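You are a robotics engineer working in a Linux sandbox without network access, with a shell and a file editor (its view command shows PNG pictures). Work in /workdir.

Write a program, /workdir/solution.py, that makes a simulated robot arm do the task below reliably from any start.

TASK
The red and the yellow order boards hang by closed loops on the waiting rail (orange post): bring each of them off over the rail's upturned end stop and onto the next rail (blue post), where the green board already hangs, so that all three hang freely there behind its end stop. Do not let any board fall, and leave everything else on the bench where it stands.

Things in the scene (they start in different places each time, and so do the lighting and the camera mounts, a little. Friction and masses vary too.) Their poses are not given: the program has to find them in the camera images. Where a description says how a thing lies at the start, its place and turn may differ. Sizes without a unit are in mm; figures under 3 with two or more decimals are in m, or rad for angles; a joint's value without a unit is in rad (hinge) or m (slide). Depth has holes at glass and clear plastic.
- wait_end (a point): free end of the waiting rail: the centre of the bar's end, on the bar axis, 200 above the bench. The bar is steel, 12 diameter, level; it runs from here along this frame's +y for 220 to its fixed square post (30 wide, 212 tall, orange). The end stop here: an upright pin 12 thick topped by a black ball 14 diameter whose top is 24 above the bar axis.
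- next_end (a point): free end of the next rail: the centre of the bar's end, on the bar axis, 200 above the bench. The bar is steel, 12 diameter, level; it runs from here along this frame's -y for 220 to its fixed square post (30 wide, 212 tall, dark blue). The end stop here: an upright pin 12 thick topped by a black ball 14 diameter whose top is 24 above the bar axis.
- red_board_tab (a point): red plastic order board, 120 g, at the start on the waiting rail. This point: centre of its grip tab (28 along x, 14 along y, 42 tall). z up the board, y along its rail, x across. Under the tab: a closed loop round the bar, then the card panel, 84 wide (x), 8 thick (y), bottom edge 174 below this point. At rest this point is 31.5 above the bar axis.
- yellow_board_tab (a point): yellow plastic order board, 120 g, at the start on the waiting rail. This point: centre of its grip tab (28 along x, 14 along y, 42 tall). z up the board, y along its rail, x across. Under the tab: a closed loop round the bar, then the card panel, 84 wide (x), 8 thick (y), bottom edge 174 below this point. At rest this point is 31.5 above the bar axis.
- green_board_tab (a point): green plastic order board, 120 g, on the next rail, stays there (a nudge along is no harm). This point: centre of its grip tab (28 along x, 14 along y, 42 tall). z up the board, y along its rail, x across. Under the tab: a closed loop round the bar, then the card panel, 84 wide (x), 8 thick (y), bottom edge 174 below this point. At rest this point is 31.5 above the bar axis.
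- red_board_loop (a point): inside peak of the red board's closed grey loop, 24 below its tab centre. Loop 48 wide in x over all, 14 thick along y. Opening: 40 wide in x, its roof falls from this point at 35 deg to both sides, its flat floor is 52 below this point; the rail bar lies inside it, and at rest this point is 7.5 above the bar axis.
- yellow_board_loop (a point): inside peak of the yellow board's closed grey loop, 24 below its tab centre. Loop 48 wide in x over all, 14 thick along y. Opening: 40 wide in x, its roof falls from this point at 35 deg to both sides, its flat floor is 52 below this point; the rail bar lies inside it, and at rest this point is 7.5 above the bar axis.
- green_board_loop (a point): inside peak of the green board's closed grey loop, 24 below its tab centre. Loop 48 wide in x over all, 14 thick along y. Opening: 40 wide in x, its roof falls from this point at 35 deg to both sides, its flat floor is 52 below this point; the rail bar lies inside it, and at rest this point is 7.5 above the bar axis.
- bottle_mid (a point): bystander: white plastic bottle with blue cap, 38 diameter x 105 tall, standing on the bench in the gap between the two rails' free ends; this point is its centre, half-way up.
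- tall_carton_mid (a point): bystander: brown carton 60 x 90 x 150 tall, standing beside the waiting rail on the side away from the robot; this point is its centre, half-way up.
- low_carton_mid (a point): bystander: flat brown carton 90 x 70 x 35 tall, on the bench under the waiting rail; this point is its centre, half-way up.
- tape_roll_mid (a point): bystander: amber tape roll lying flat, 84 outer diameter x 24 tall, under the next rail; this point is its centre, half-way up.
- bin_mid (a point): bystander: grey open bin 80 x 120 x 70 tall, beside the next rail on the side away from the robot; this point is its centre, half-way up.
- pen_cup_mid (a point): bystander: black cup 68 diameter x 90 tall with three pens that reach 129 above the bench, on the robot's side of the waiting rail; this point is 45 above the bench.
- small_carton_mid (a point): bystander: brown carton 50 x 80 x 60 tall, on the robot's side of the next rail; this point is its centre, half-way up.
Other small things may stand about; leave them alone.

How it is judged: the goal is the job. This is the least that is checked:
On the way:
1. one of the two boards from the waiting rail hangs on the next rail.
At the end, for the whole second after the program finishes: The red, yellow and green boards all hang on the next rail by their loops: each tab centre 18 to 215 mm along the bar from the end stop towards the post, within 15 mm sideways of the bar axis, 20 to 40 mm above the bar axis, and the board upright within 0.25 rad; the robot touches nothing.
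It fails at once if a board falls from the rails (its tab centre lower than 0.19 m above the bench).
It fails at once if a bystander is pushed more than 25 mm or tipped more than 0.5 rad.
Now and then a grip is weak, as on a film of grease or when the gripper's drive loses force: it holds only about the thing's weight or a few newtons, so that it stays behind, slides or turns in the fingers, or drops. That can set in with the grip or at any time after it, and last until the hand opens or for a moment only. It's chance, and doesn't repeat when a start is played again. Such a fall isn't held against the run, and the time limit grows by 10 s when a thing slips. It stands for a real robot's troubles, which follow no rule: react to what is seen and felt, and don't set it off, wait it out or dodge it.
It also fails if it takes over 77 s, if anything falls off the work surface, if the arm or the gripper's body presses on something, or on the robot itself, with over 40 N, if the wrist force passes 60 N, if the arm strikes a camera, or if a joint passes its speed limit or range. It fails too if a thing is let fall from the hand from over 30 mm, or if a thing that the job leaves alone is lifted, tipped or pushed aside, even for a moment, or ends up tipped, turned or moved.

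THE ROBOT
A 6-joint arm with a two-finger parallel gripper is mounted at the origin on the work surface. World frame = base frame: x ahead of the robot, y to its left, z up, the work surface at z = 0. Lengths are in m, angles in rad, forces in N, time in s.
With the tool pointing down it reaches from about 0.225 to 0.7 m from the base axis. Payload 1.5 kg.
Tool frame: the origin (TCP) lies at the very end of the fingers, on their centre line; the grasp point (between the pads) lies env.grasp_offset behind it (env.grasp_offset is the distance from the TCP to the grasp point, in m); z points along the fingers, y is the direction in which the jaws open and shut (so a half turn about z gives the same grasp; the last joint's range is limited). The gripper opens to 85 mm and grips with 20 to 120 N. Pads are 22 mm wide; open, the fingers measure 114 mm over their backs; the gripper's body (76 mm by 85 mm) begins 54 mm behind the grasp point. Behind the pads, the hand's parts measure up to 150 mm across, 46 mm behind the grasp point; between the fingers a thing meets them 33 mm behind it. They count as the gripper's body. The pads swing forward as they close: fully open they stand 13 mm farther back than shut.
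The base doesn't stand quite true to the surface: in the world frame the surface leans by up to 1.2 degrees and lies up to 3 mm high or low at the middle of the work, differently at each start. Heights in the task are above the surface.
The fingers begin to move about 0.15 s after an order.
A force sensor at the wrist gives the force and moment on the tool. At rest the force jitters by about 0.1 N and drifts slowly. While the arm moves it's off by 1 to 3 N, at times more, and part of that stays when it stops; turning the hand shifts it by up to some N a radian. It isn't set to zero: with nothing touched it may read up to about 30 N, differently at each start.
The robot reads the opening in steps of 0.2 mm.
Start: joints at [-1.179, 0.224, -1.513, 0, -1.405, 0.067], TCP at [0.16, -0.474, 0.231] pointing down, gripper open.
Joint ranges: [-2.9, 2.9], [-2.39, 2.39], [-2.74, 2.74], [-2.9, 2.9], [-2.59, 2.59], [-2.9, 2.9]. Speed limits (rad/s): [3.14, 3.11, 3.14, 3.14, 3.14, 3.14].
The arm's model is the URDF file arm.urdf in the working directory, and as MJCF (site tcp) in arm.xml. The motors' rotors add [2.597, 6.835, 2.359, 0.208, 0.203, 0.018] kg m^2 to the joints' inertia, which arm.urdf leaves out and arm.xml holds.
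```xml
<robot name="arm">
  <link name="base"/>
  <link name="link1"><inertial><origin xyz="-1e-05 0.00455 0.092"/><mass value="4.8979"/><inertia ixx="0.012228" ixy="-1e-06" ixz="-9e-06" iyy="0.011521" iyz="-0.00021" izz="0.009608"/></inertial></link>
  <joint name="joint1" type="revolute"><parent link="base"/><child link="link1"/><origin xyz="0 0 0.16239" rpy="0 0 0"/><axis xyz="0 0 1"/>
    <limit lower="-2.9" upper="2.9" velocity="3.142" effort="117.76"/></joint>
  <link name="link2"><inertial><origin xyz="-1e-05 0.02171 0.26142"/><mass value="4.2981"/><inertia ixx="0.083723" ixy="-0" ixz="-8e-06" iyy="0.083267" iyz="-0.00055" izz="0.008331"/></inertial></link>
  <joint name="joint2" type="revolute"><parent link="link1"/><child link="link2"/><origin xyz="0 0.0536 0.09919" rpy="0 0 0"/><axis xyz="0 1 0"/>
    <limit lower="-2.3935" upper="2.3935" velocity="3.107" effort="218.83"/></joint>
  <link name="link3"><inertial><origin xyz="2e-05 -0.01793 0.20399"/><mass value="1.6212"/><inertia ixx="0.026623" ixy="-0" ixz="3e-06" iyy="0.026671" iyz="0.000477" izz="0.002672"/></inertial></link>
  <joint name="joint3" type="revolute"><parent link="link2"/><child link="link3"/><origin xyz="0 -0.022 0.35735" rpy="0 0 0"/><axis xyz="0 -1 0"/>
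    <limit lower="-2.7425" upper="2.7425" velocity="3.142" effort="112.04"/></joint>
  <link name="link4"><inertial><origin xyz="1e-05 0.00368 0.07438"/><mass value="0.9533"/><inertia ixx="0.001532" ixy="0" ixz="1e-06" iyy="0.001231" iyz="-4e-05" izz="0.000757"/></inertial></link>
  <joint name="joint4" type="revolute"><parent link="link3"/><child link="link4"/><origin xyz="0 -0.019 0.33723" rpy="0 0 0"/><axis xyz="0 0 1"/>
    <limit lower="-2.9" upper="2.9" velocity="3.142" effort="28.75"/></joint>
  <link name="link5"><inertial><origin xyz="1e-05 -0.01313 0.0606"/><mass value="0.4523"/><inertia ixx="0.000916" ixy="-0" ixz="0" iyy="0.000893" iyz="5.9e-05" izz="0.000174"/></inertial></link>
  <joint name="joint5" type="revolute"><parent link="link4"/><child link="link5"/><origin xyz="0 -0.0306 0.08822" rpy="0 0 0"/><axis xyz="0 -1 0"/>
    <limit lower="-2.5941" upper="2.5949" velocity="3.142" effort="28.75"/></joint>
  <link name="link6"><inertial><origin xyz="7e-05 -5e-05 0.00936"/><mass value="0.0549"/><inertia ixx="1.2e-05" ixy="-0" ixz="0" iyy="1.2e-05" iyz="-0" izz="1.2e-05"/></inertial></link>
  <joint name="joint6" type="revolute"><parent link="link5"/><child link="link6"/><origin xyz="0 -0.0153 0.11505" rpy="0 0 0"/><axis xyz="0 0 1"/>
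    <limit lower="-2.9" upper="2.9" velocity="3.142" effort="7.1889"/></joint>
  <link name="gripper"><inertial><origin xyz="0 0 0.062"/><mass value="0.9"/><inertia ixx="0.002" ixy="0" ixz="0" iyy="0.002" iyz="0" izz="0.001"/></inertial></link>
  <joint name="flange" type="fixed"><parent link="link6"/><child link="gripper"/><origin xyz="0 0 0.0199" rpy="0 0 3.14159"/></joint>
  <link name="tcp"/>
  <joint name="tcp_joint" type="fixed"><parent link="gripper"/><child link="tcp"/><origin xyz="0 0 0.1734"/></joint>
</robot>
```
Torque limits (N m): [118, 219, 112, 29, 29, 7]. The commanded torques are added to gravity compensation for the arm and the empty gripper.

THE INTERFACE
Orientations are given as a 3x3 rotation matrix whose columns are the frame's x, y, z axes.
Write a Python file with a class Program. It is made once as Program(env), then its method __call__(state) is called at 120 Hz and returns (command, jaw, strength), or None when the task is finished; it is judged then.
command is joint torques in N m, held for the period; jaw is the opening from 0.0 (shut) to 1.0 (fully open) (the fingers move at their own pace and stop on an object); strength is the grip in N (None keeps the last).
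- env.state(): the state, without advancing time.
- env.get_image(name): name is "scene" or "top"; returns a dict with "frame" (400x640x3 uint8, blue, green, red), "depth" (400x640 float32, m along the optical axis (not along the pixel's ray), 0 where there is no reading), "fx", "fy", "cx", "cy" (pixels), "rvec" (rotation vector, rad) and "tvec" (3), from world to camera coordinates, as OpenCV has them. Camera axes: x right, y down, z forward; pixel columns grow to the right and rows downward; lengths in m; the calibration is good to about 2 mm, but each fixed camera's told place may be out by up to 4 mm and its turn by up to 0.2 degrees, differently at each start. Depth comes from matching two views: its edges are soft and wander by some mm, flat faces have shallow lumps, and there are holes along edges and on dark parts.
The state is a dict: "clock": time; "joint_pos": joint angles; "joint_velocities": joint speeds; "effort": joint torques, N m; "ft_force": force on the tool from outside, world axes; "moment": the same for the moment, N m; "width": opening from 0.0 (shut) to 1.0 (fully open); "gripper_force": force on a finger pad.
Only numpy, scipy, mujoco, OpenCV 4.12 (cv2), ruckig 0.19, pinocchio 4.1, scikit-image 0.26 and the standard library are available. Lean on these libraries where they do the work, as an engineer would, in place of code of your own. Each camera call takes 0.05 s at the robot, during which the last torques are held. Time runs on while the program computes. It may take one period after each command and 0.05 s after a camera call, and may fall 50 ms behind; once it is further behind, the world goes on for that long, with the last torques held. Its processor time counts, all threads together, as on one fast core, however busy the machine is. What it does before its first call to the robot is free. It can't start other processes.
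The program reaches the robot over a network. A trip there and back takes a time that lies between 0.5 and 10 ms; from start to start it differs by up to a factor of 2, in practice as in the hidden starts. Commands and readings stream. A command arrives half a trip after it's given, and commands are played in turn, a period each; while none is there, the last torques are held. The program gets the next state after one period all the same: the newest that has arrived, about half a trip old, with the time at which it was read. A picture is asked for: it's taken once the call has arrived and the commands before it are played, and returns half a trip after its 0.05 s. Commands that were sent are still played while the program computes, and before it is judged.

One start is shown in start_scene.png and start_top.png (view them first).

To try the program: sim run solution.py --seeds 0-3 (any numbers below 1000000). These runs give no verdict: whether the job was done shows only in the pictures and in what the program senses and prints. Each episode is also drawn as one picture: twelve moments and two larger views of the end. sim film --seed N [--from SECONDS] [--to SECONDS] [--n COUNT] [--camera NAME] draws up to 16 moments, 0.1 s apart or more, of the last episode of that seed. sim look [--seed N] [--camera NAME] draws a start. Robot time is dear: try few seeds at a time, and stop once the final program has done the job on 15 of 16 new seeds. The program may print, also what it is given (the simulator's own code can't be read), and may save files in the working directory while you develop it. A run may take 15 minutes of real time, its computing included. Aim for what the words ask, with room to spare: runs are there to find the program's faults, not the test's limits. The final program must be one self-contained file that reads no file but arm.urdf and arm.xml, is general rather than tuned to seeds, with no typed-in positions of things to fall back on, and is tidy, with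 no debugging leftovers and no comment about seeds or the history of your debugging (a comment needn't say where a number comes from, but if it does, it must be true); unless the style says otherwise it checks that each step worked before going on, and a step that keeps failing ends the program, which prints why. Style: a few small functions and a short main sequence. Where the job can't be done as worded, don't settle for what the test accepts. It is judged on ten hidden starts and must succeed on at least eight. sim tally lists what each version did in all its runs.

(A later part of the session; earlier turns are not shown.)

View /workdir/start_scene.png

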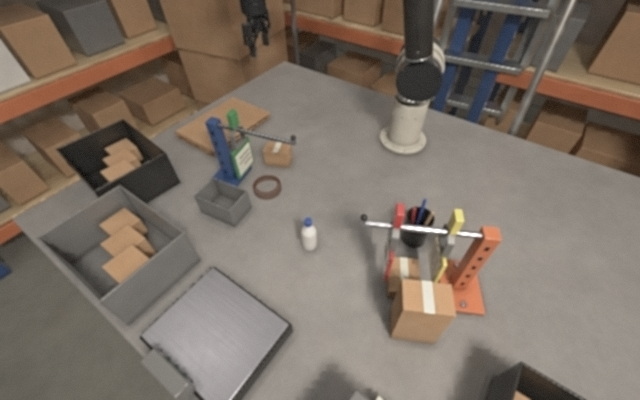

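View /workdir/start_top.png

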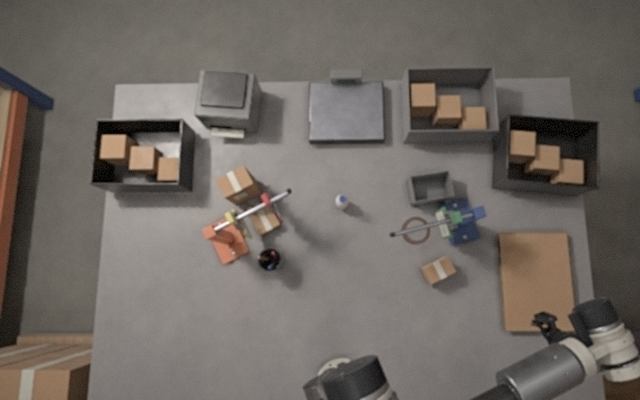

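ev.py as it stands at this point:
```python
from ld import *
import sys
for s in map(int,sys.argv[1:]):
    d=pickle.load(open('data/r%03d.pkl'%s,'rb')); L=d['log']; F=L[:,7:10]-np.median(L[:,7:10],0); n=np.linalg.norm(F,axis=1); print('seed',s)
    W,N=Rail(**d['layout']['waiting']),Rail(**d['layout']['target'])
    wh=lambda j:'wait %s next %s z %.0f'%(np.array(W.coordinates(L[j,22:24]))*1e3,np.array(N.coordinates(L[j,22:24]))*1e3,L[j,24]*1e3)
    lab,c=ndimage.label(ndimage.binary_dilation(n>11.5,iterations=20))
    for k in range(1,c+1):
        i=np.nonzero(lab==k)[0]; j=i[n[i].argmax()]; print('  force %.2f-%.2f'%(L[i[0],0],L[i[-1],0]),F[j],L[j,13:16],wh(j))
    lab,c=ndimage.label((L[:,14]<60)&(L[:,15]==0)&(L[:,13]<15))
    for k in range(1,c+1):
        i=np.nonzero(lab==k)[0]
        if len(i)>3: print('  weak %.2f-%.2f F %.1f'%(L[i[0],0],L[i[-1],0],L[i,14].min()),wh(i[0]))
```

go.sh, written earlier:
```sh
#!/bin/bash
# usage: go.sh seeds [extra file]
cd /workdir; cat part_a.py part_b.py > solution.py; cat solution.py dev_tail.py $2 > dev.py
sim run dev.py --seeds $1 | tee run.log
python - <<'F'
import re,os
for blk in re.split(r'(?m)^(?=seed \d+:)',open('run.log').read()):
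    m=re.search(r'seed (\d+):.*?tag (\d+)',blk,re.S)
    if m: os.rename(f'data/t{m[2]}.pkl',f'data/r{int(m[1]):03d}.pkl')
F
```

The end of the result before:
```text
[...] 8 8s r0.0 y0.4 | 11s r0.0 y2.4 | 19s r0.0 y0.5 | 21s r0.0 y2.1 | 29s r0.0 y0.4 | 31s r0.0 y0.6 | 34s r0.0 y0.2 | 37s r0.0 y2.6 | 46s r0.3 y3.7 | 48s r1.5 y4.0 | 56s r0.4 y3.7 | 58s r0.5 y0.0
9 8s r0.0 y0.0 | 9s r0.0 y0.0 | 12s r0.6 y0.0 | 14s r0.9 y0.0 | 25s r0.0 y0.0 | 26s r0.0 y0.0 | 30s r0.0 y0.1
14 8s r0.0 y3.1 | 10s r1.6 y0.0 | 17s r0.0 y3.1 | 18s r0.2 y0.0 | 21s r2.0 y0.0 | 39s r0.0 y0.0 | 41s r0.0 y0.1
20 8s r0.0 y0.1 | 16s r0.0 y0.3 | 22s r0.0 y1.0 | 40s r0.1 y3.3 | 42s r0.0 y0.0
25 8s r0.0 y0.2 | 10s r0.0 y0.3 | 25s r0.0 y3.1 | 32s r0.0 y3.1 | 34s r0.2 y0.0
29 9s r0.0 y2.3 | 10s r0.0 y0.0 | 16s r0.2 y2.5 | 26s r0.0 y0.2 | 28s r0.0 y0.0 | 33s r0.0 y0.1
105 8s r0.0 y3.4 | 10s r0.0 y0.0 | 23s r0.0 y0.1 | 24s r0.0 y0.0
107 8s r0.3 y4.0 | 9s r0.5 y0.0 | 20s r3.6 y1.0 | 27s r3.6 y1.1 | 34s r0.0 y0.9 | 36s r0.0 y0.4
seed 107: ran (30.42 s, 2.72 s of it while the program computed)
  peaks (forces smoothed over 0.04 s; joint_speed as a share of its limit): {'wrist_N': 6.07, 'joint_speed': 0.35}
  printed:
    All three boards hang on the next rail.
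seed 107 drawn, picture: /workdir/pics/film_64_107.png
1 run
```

```bash
cd /workdir && cat inj1.py mont.py; sim run solution.py --seeds 108-111
```

```text

_Q=Program
class Program(_Q):
    # (rail, along below/above which to fire, ticks open)
    EV=[('wait',.034,40),('gap',.05,5),('next',.02,70)]
    def hook(s,st,r):
        if not hasattr(s,'ev'): s.ev=list(s.EV); s.n=0
        if s.layout and s.ev and s.arm.opening==0 and st['gripper_force']>50 and abs(st['joint_velocities']).max()>.03:
            p=s.pose(); k,v,n=s.ev[0]; w=s.layout.waiting.coordinates(p); t=s.layout.target.coordinates(p)
            if p[2]>.19 and ((k=='gap' and -v-.02<w[1]<-v) or (k=='wait' and v-.01<w[1]<v and abs(w[0])<.01) or (k=='next' and v<t[1]<v+.01 and abs(t[0])<.01)):
                s.n=n; s.ev.pop(0); print('  INJECT',k,round(st['clock'],2))
        if s.n>0: s.n-=1; return r[0],.0165/.085,r[2]
        return r
import cv2,sys,numpy as np
T=[]
for f in sys.argv[1:]:
    a=cv2.imread(f); s=cv2.resize(a[:225,:300],(600,450),interpolation=cv2.INTER_CUBIC); e=a[675:1125,600:1200]
    t=np.hstack([s[70:390,150:550],e[70:390,150:550]]); cv2.putText(t,f[-7:-4],(2,14),0,.5,(0,255,255)); T.append(t)
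cv2.imwrite('a.png',np.vstack([np.hstack(T[i:i+2]) for i in range(0,len(T),2)]))
seed 108: ran (31.45 s, 1.65 s of it while the program computed)
  peaks (forces smoothed over 0.04 s; joint_speed as a share of its limit): {'wrist_N': 5.67, 'joint_speed': 0.35}
  printed:
    All three boards hang on the next rail.
seed 109: ran (30.27 s, 1.62 s of it while the program computed)
  peaks (forces smoothed over 0.04 s; joint_speed as a share of its limit): {'wrist_N': 7.48, 'joint_speed': 0.36}
  printed:
    All three boards hang on the next rail.
seed 110: ran (31.88 s, 2.02 s of it while the program computed)
  peaks (forces smoothed over 0.04 s; joint_speed as a share of its limit): {'wrist_N': 5.24, 'joint_speed': 0.33}
  printed:
    All three boards hang on the next rail.
seed 111: ran (31.38 s, 2.08 s of it while the program computed)
  peaks (forces smoothed over 0.04 s; joint_speed as a share of its limit): {'wrist_N': 5.79, 'joint_speed': 0.33}
  printed:
    All three boards hang on the next rail.
seed 108 drawn, picture: /workdir/pics/film_68_108.png
seed 109 drawn, picture: /workdir/pics/film_68_109.png
seed 110 drawn, picture: /workdir/pics/film_68_110.png
seed 111 drawn, picture: /workdir/pics/film_68_111.png
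4 run
```

```bash
cd /workdir && sim run solution.py --seeds 112-115
```

```text
seed 112: ran (45.15 s, 3.48 s of it while the program computed)
  peaks (forces smoothed over 0.04 s; joint_speed as a share of its limit): {'wrist_N': 4.88, 'joint_speed': 0.37}
  printed:
    Putting the yellow board back: grip at 39% of its force, board seen 3 mm low and turned by -0.02 rad.
    All three boards hang on the next rail.
seed 113: ran (31.35 s, 1.72 s of it while the program computed)
  peaks (forces smoothed over 0.04 s; joint_speed as a share of its limit): {'wrist_N': 5.2, 'joint_speed': 0.39}
  printed:
    All three boards hang on the next rail.
seed 114: ran (30.91 s, 1.69 s of it while the program computed)
  peaks (forces smoothed over 0.04 s; joint_speed as a share of its limit): {'wrist_N': 5.96, 'joint_speed': 0.32}
  printed:
    All three boards hang on the next rail.
seed 115: ran (50.28 s, 2.23 s of it while the program computed)
  peaks (forces smoothed over 0.04 s; joint_speed as a share of its limit): {'wrist_N': 16.54, 'joint_speed': 0.33}
  printed:
    The grip gave way.
    Putting the yellow board back: grip at 102% of its force, board seen 6 mm low and turned by 0.00 rad.
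    The grip gave way.
    Putting the yellow board back: grip at 103% of its force, board seen 9 mm low and turned by 0.00 rad.
    All three boards hang on the next rail.
seed 112 drawn, picture: /workdir/pics/film_72_112.png
seed 113 drawn, picture: /workdir/pics/film_72_113.png
seed 114 drawn, picture: /workdir/pics/film_72_114.png
seed 115 drawn, picture: /workdir/pics/film_72_115.png
4 run
```

View /workdir/pics/film_72_115.png

```bash
cd /workdir && sim tally | tail -2; sim film --seed 115 --from 18 --to 42 --n 16
```

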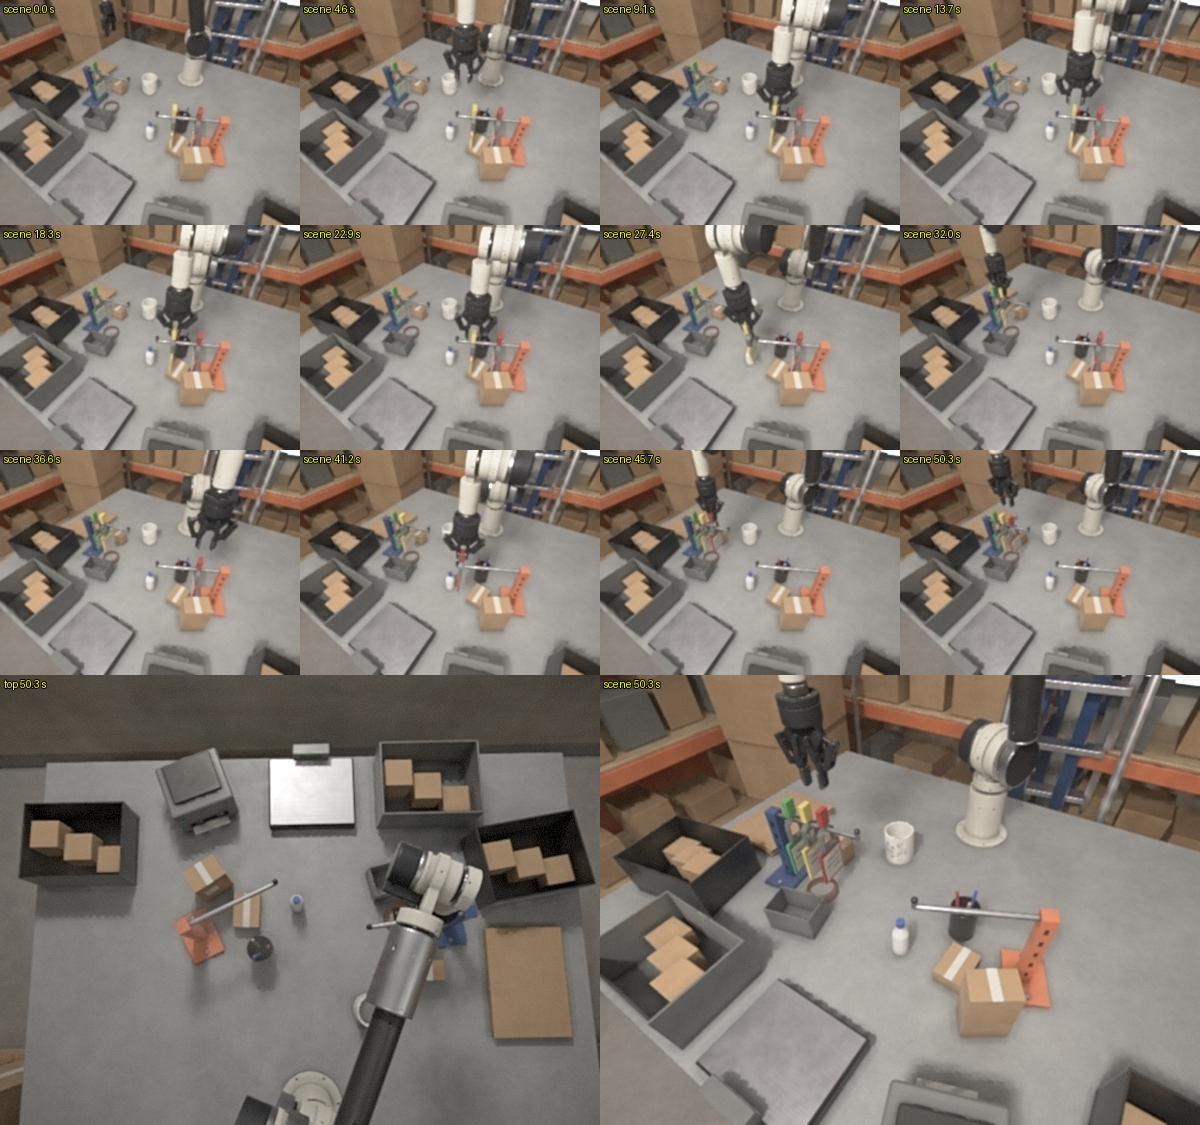

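```text
version 11, solution.py: 8 runs, on seeds 100-107; peak wrist force 6 N, highest fall 0 mm, largest shift of a thing to be left alone 0 mm
version 12, solution.py as it stands: 9 runs, on seeds 107-115; peak wrist force 16 N, highest fall 0 mm, largest shift of a thing to be left alone 0 mm
picture: /workdir/pics/part_0_115.png
```

```bash
cd /workdir && export OMP_NUM_THREADS=1 OPENBLAS_NUM_THREADS=1 && sim film --seed 115 --from 7 --to 22 --n 16 && cp pics/part_*_115.png /tmp/ ; ls -t pics | head -3; ./go.sh 115 && python ev.py 115
```

```text
picture: /workdir/pics/part_1_115.png
part_1_115.png
part_0_115.png
film_72_115.png
seed 115: ran (33.95 s, 1.93 s of it while the program computed)
  peaks (forces smoothed over 0.04 s; joint_speed as a share of its limit): {'wrist_N': 5.33, 'joint_speed': 0.32}
  printed:
      plan 60->130 gap 239 rail 6.7 bottle 12.7 other 34 [25.  7. 11.]
      meas 8.2 yellow [ 0.  -2.8  0. ] 0.24546601574887558 sight -0.03 F 78
      meas 9.2 yellow [-0.  -1.2  0. ] 0.10220678021920361 sight -0.03 F 78
      found yellow -1 133.7   plan 147->84 gap 239 rail 6.6 bottle 15.0 other 26 [25.  7. 14.]
      meas 22.8 red [0.  0.4 0. ] 0.0 sight -0.17 F 78
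      meas 24.2 red [-0.   0.7  0. ] 0.0 sight -0.03 F 78
      found red -1 87.4   found red -1 87.2   found yellow -1 133.8   found green -1 181.5 All three boards hang on the next rail.
    tag 2645757
seed 115 drawn, picture: /workdir/pics/film_73_115.png
1 run
seed 115
```

View /workdir/pics/part_1_115.png

```bash
cd /workdir && sim run solution.py --seeds 116-119
```

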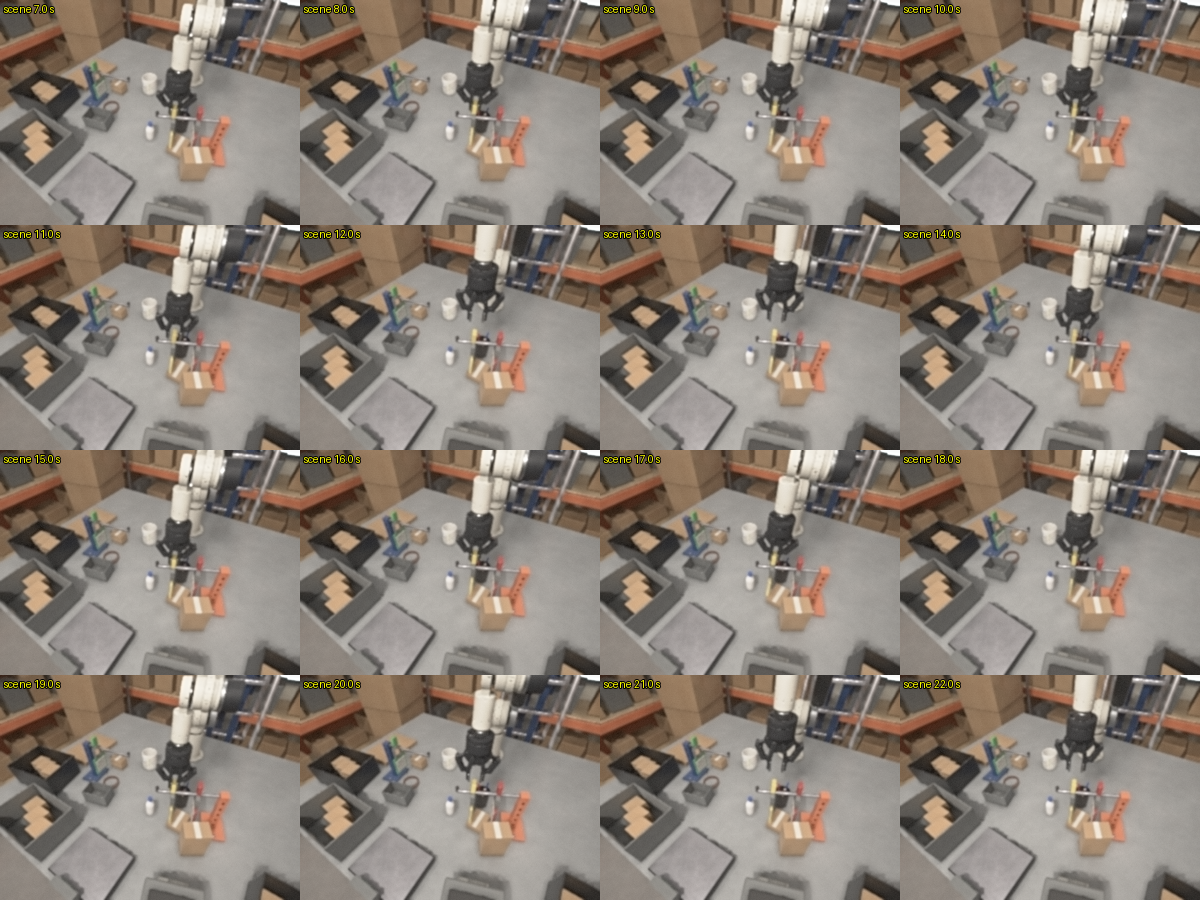

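```text
seed 116: ran (33.27 s, 2.38 s of it while the program computed)
  peaks (forces smoothed over 0.04 s; joint_speed as a share of its limit): {'wrist_N': 5.58, 'joint_speed': 0.38}
  printed:
    All three boards hang on the next rail.
seed 117: ran (31.94 s, 1.73 s of it while the program computed)
  peaks (forces smoothed over 0.04 s; joint_speed as a share of its limit): {'wrist_N': 4.54, 'joint_speed': 0.39}
  printed:
    All three boards hang on the next rail.
seed 118: ran (42.88 s, 3.37 s of it while the program computed)
  peaks (forces smoothed over 0.04 s; joint_speed as a share of its limit): {'wrist_N': 8.16, 'joint_speed': 0.31}
  printed:
    Putting the yellow board back: grip at 46% of its force, board seen 3 mm low and turned by -0.00 rad.
    All three boards hang on the next rail.
seed 119: ran (31.12 s, 1.93 s of it while the program computed)
  peaks (forces smoothed over 0.04 s; joint_speed as a share of its limit): {'wrist_N': 4.9, 'joint_speed': 0.35}
  printed:
    All three boards hang on the next rail.
seed 116 drawn, picture: /workdir/pics/film_77_116.png
seed 117 drawn, picture: /workdir/pics/film_77_117.png
seed 118 drawn, picture: /workdir/pics/film_77_118.png
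seed 119 drawn, picture: /workdir/pics/film_77_119.png
4 run
```

```bash
cd /workdir && sim run solution.py --seeds 120-123; sim tally | tail -3
```

```text
seed 120: ran (40.35 s, 1.79 s of it while the program computed)
  peaks (forces smoothed over 0.04 s; joint_speed as a share of its limit): {'wrist_N': 4.51, 'joint_speed': 0.36}
  printed:
    The grip gave way.
    Putting the red board back: grip at 25% of its force, board seen -0 mm low and turned by 0.00 rad.
    All three boards hang on the next rail.
seed 121: ran (36.13 s, 1.78 s of it while the program computed)
  peaks (forces smoothed over 0.04 s; joint_speed as a share of its limit): {'wrist_N': 6.13, 'joint_speed': 0.35}
  printed:
    All three boards hang on the next rail.
seed 122: ran (31.59 s, 1.94 s of it while the program computed)
  peaks (forces smoothed over 0.04 s; joint_speed as a share of its limit): {'wrist_N': 5.17, 'joint_speed': 0.36}
  printed:
    All three boards hang on the next rail.
seed 123: ran (38.36 s, 2.19 s of it while the program computed)
  peaks (forces smoothed over 0.04 s; joint_speed as a share of its limit): {'wrist_N': 5.5, 'joint_speed': 0.33}
  printed:
    Putting the yellow board back: grip at 6% of its force, board seen 27 mm low and turned by -0.05 rad.
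    All three boards hang on the next rail.
seed 120 drawn, picture: /workdir/pics/film_81_120.png
seed 121 drawn, picture: /workdir/pics/film_81_121.png
seed 122 drawn, picture: /workdir/pics/film_81_122.png
seed 123 drawn, picture: /workdir/pics/film_81_123.png
4 run
version 11, solution.py: 8 runs, on seeds 100-107; peak wrist force 6 N, highest fall 0 mm, largest shift of a thing to be left alone 0 mm
version 12, solution.py as it stands: 17 runs, on seeds 107-123; peak wrist force 16 N, highest fall 0 mm, largest shift of a thing to be left alone 0 mm
version 13, dev.py: 1 runs, on seeds 115; peak wrist force 5 N, highest fall 0 mm, largest shift of a thing to be left alone 0 mm
```

```bash
cd /workdir && python mont.py pics/film_68_1*.png pics/film_72_1*.png && cp a.png m1.png && python mont.py pics/film_77_1*.png pics/film_81_1*.png && cp a.png m2.png && echo ok; cat part_a.py part_b.py | cmp - solution.py && wc -l solution.py; grep -n -i "seed\|debug\|open(" solution.py
```

```text
ok
824 solution.py
```

View /workdir/m1.png

View /workdir/m2.png

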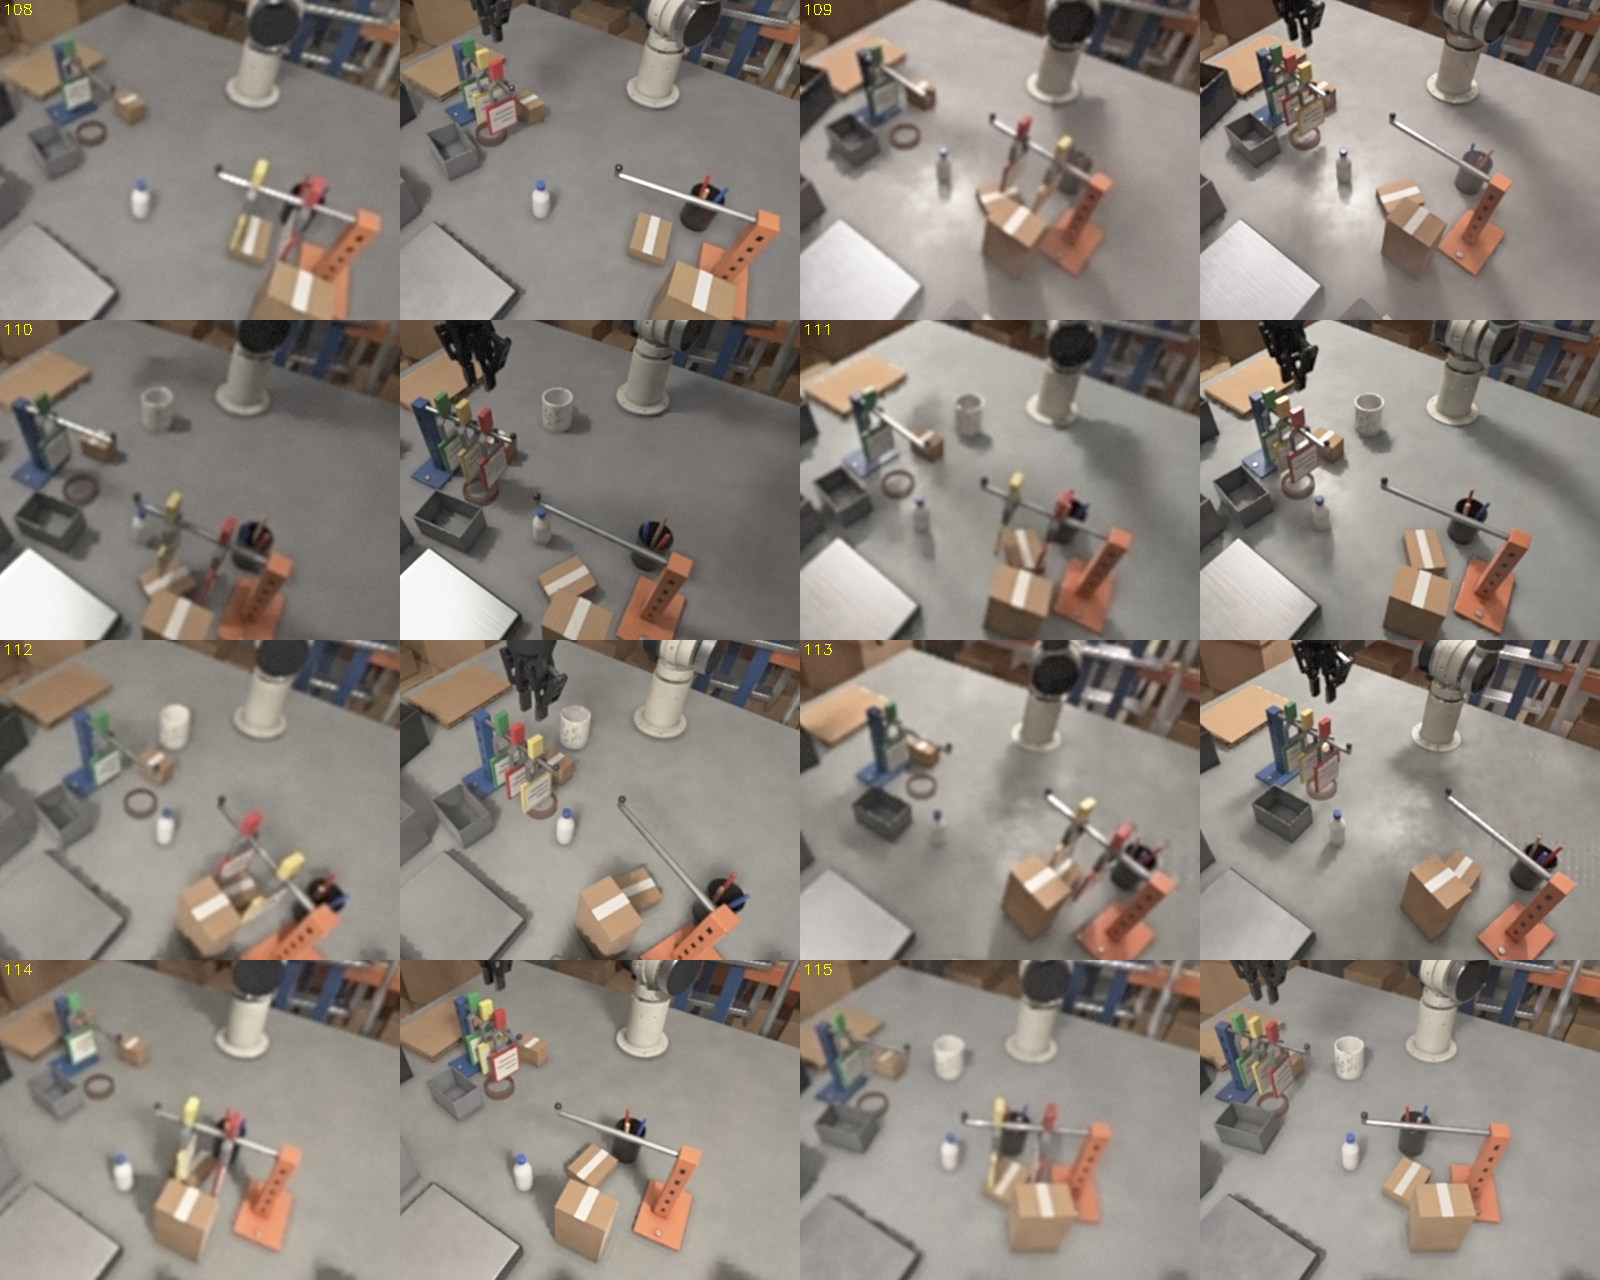

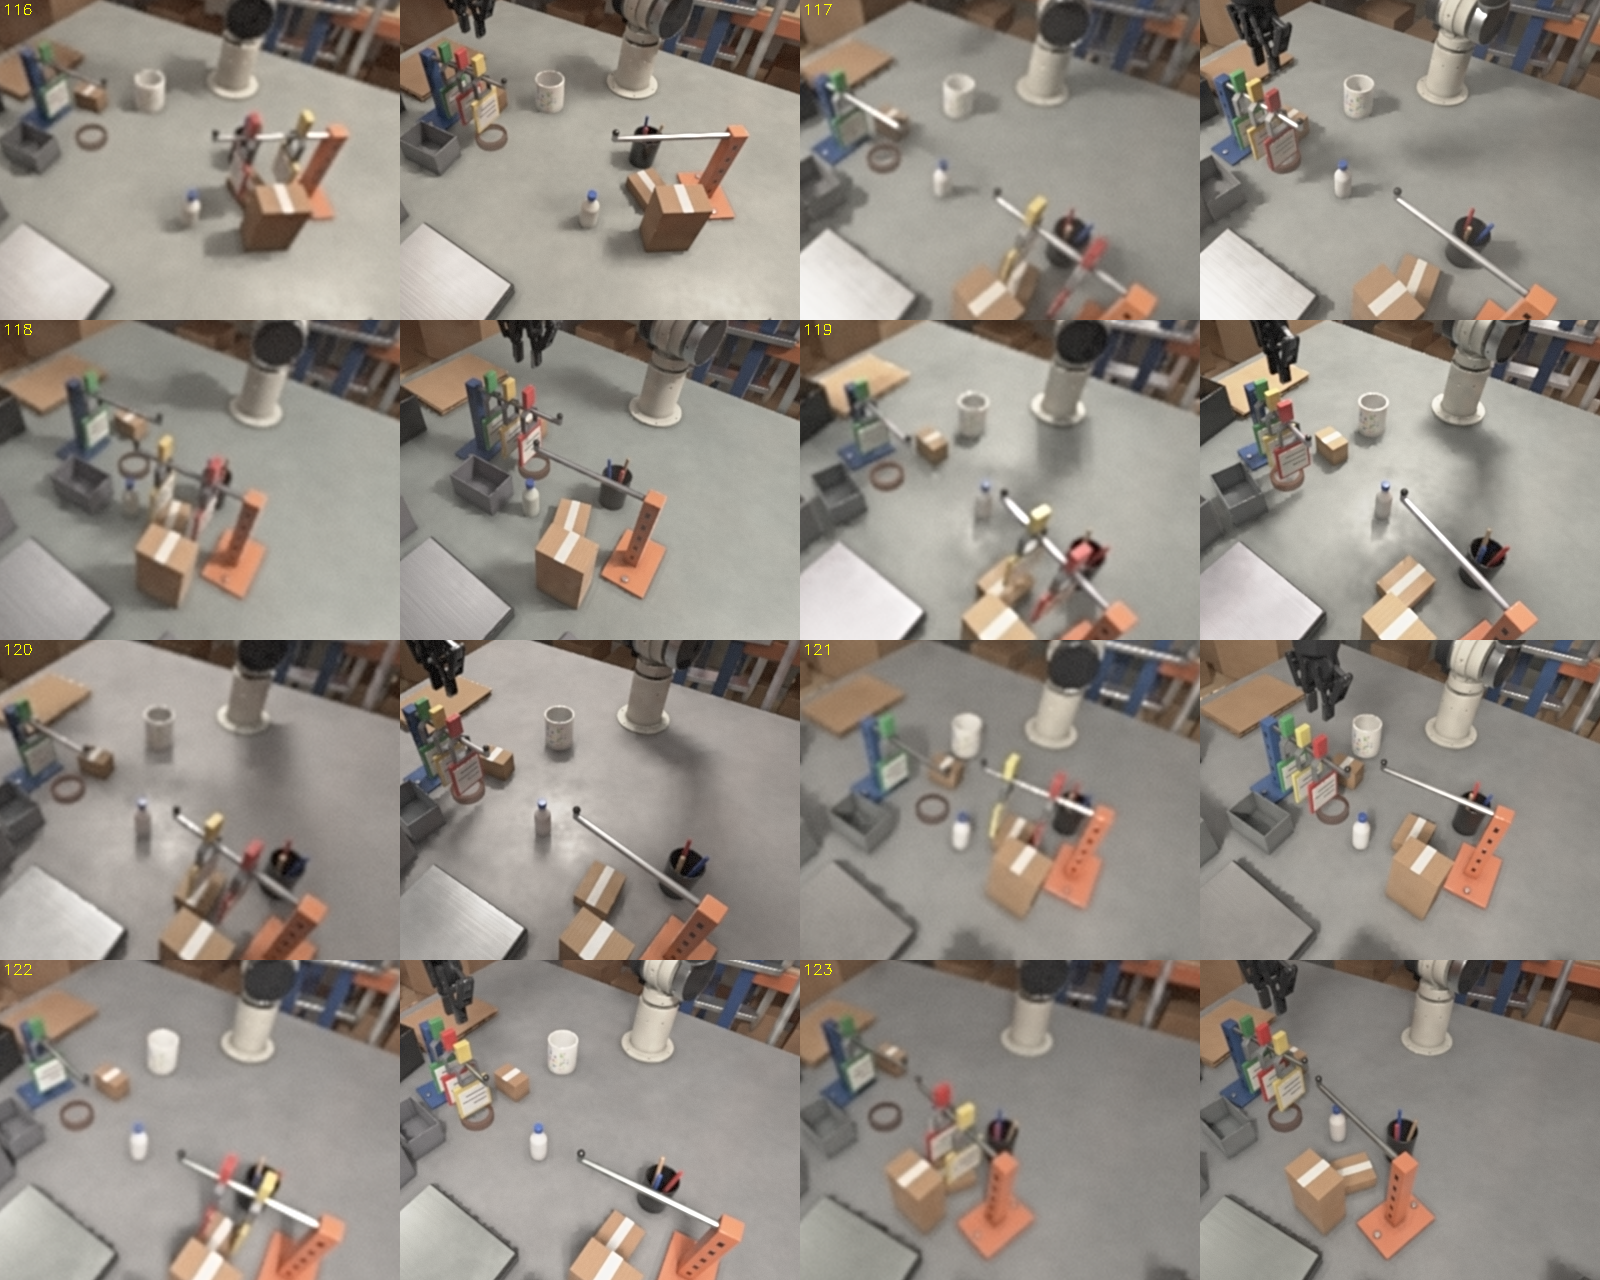

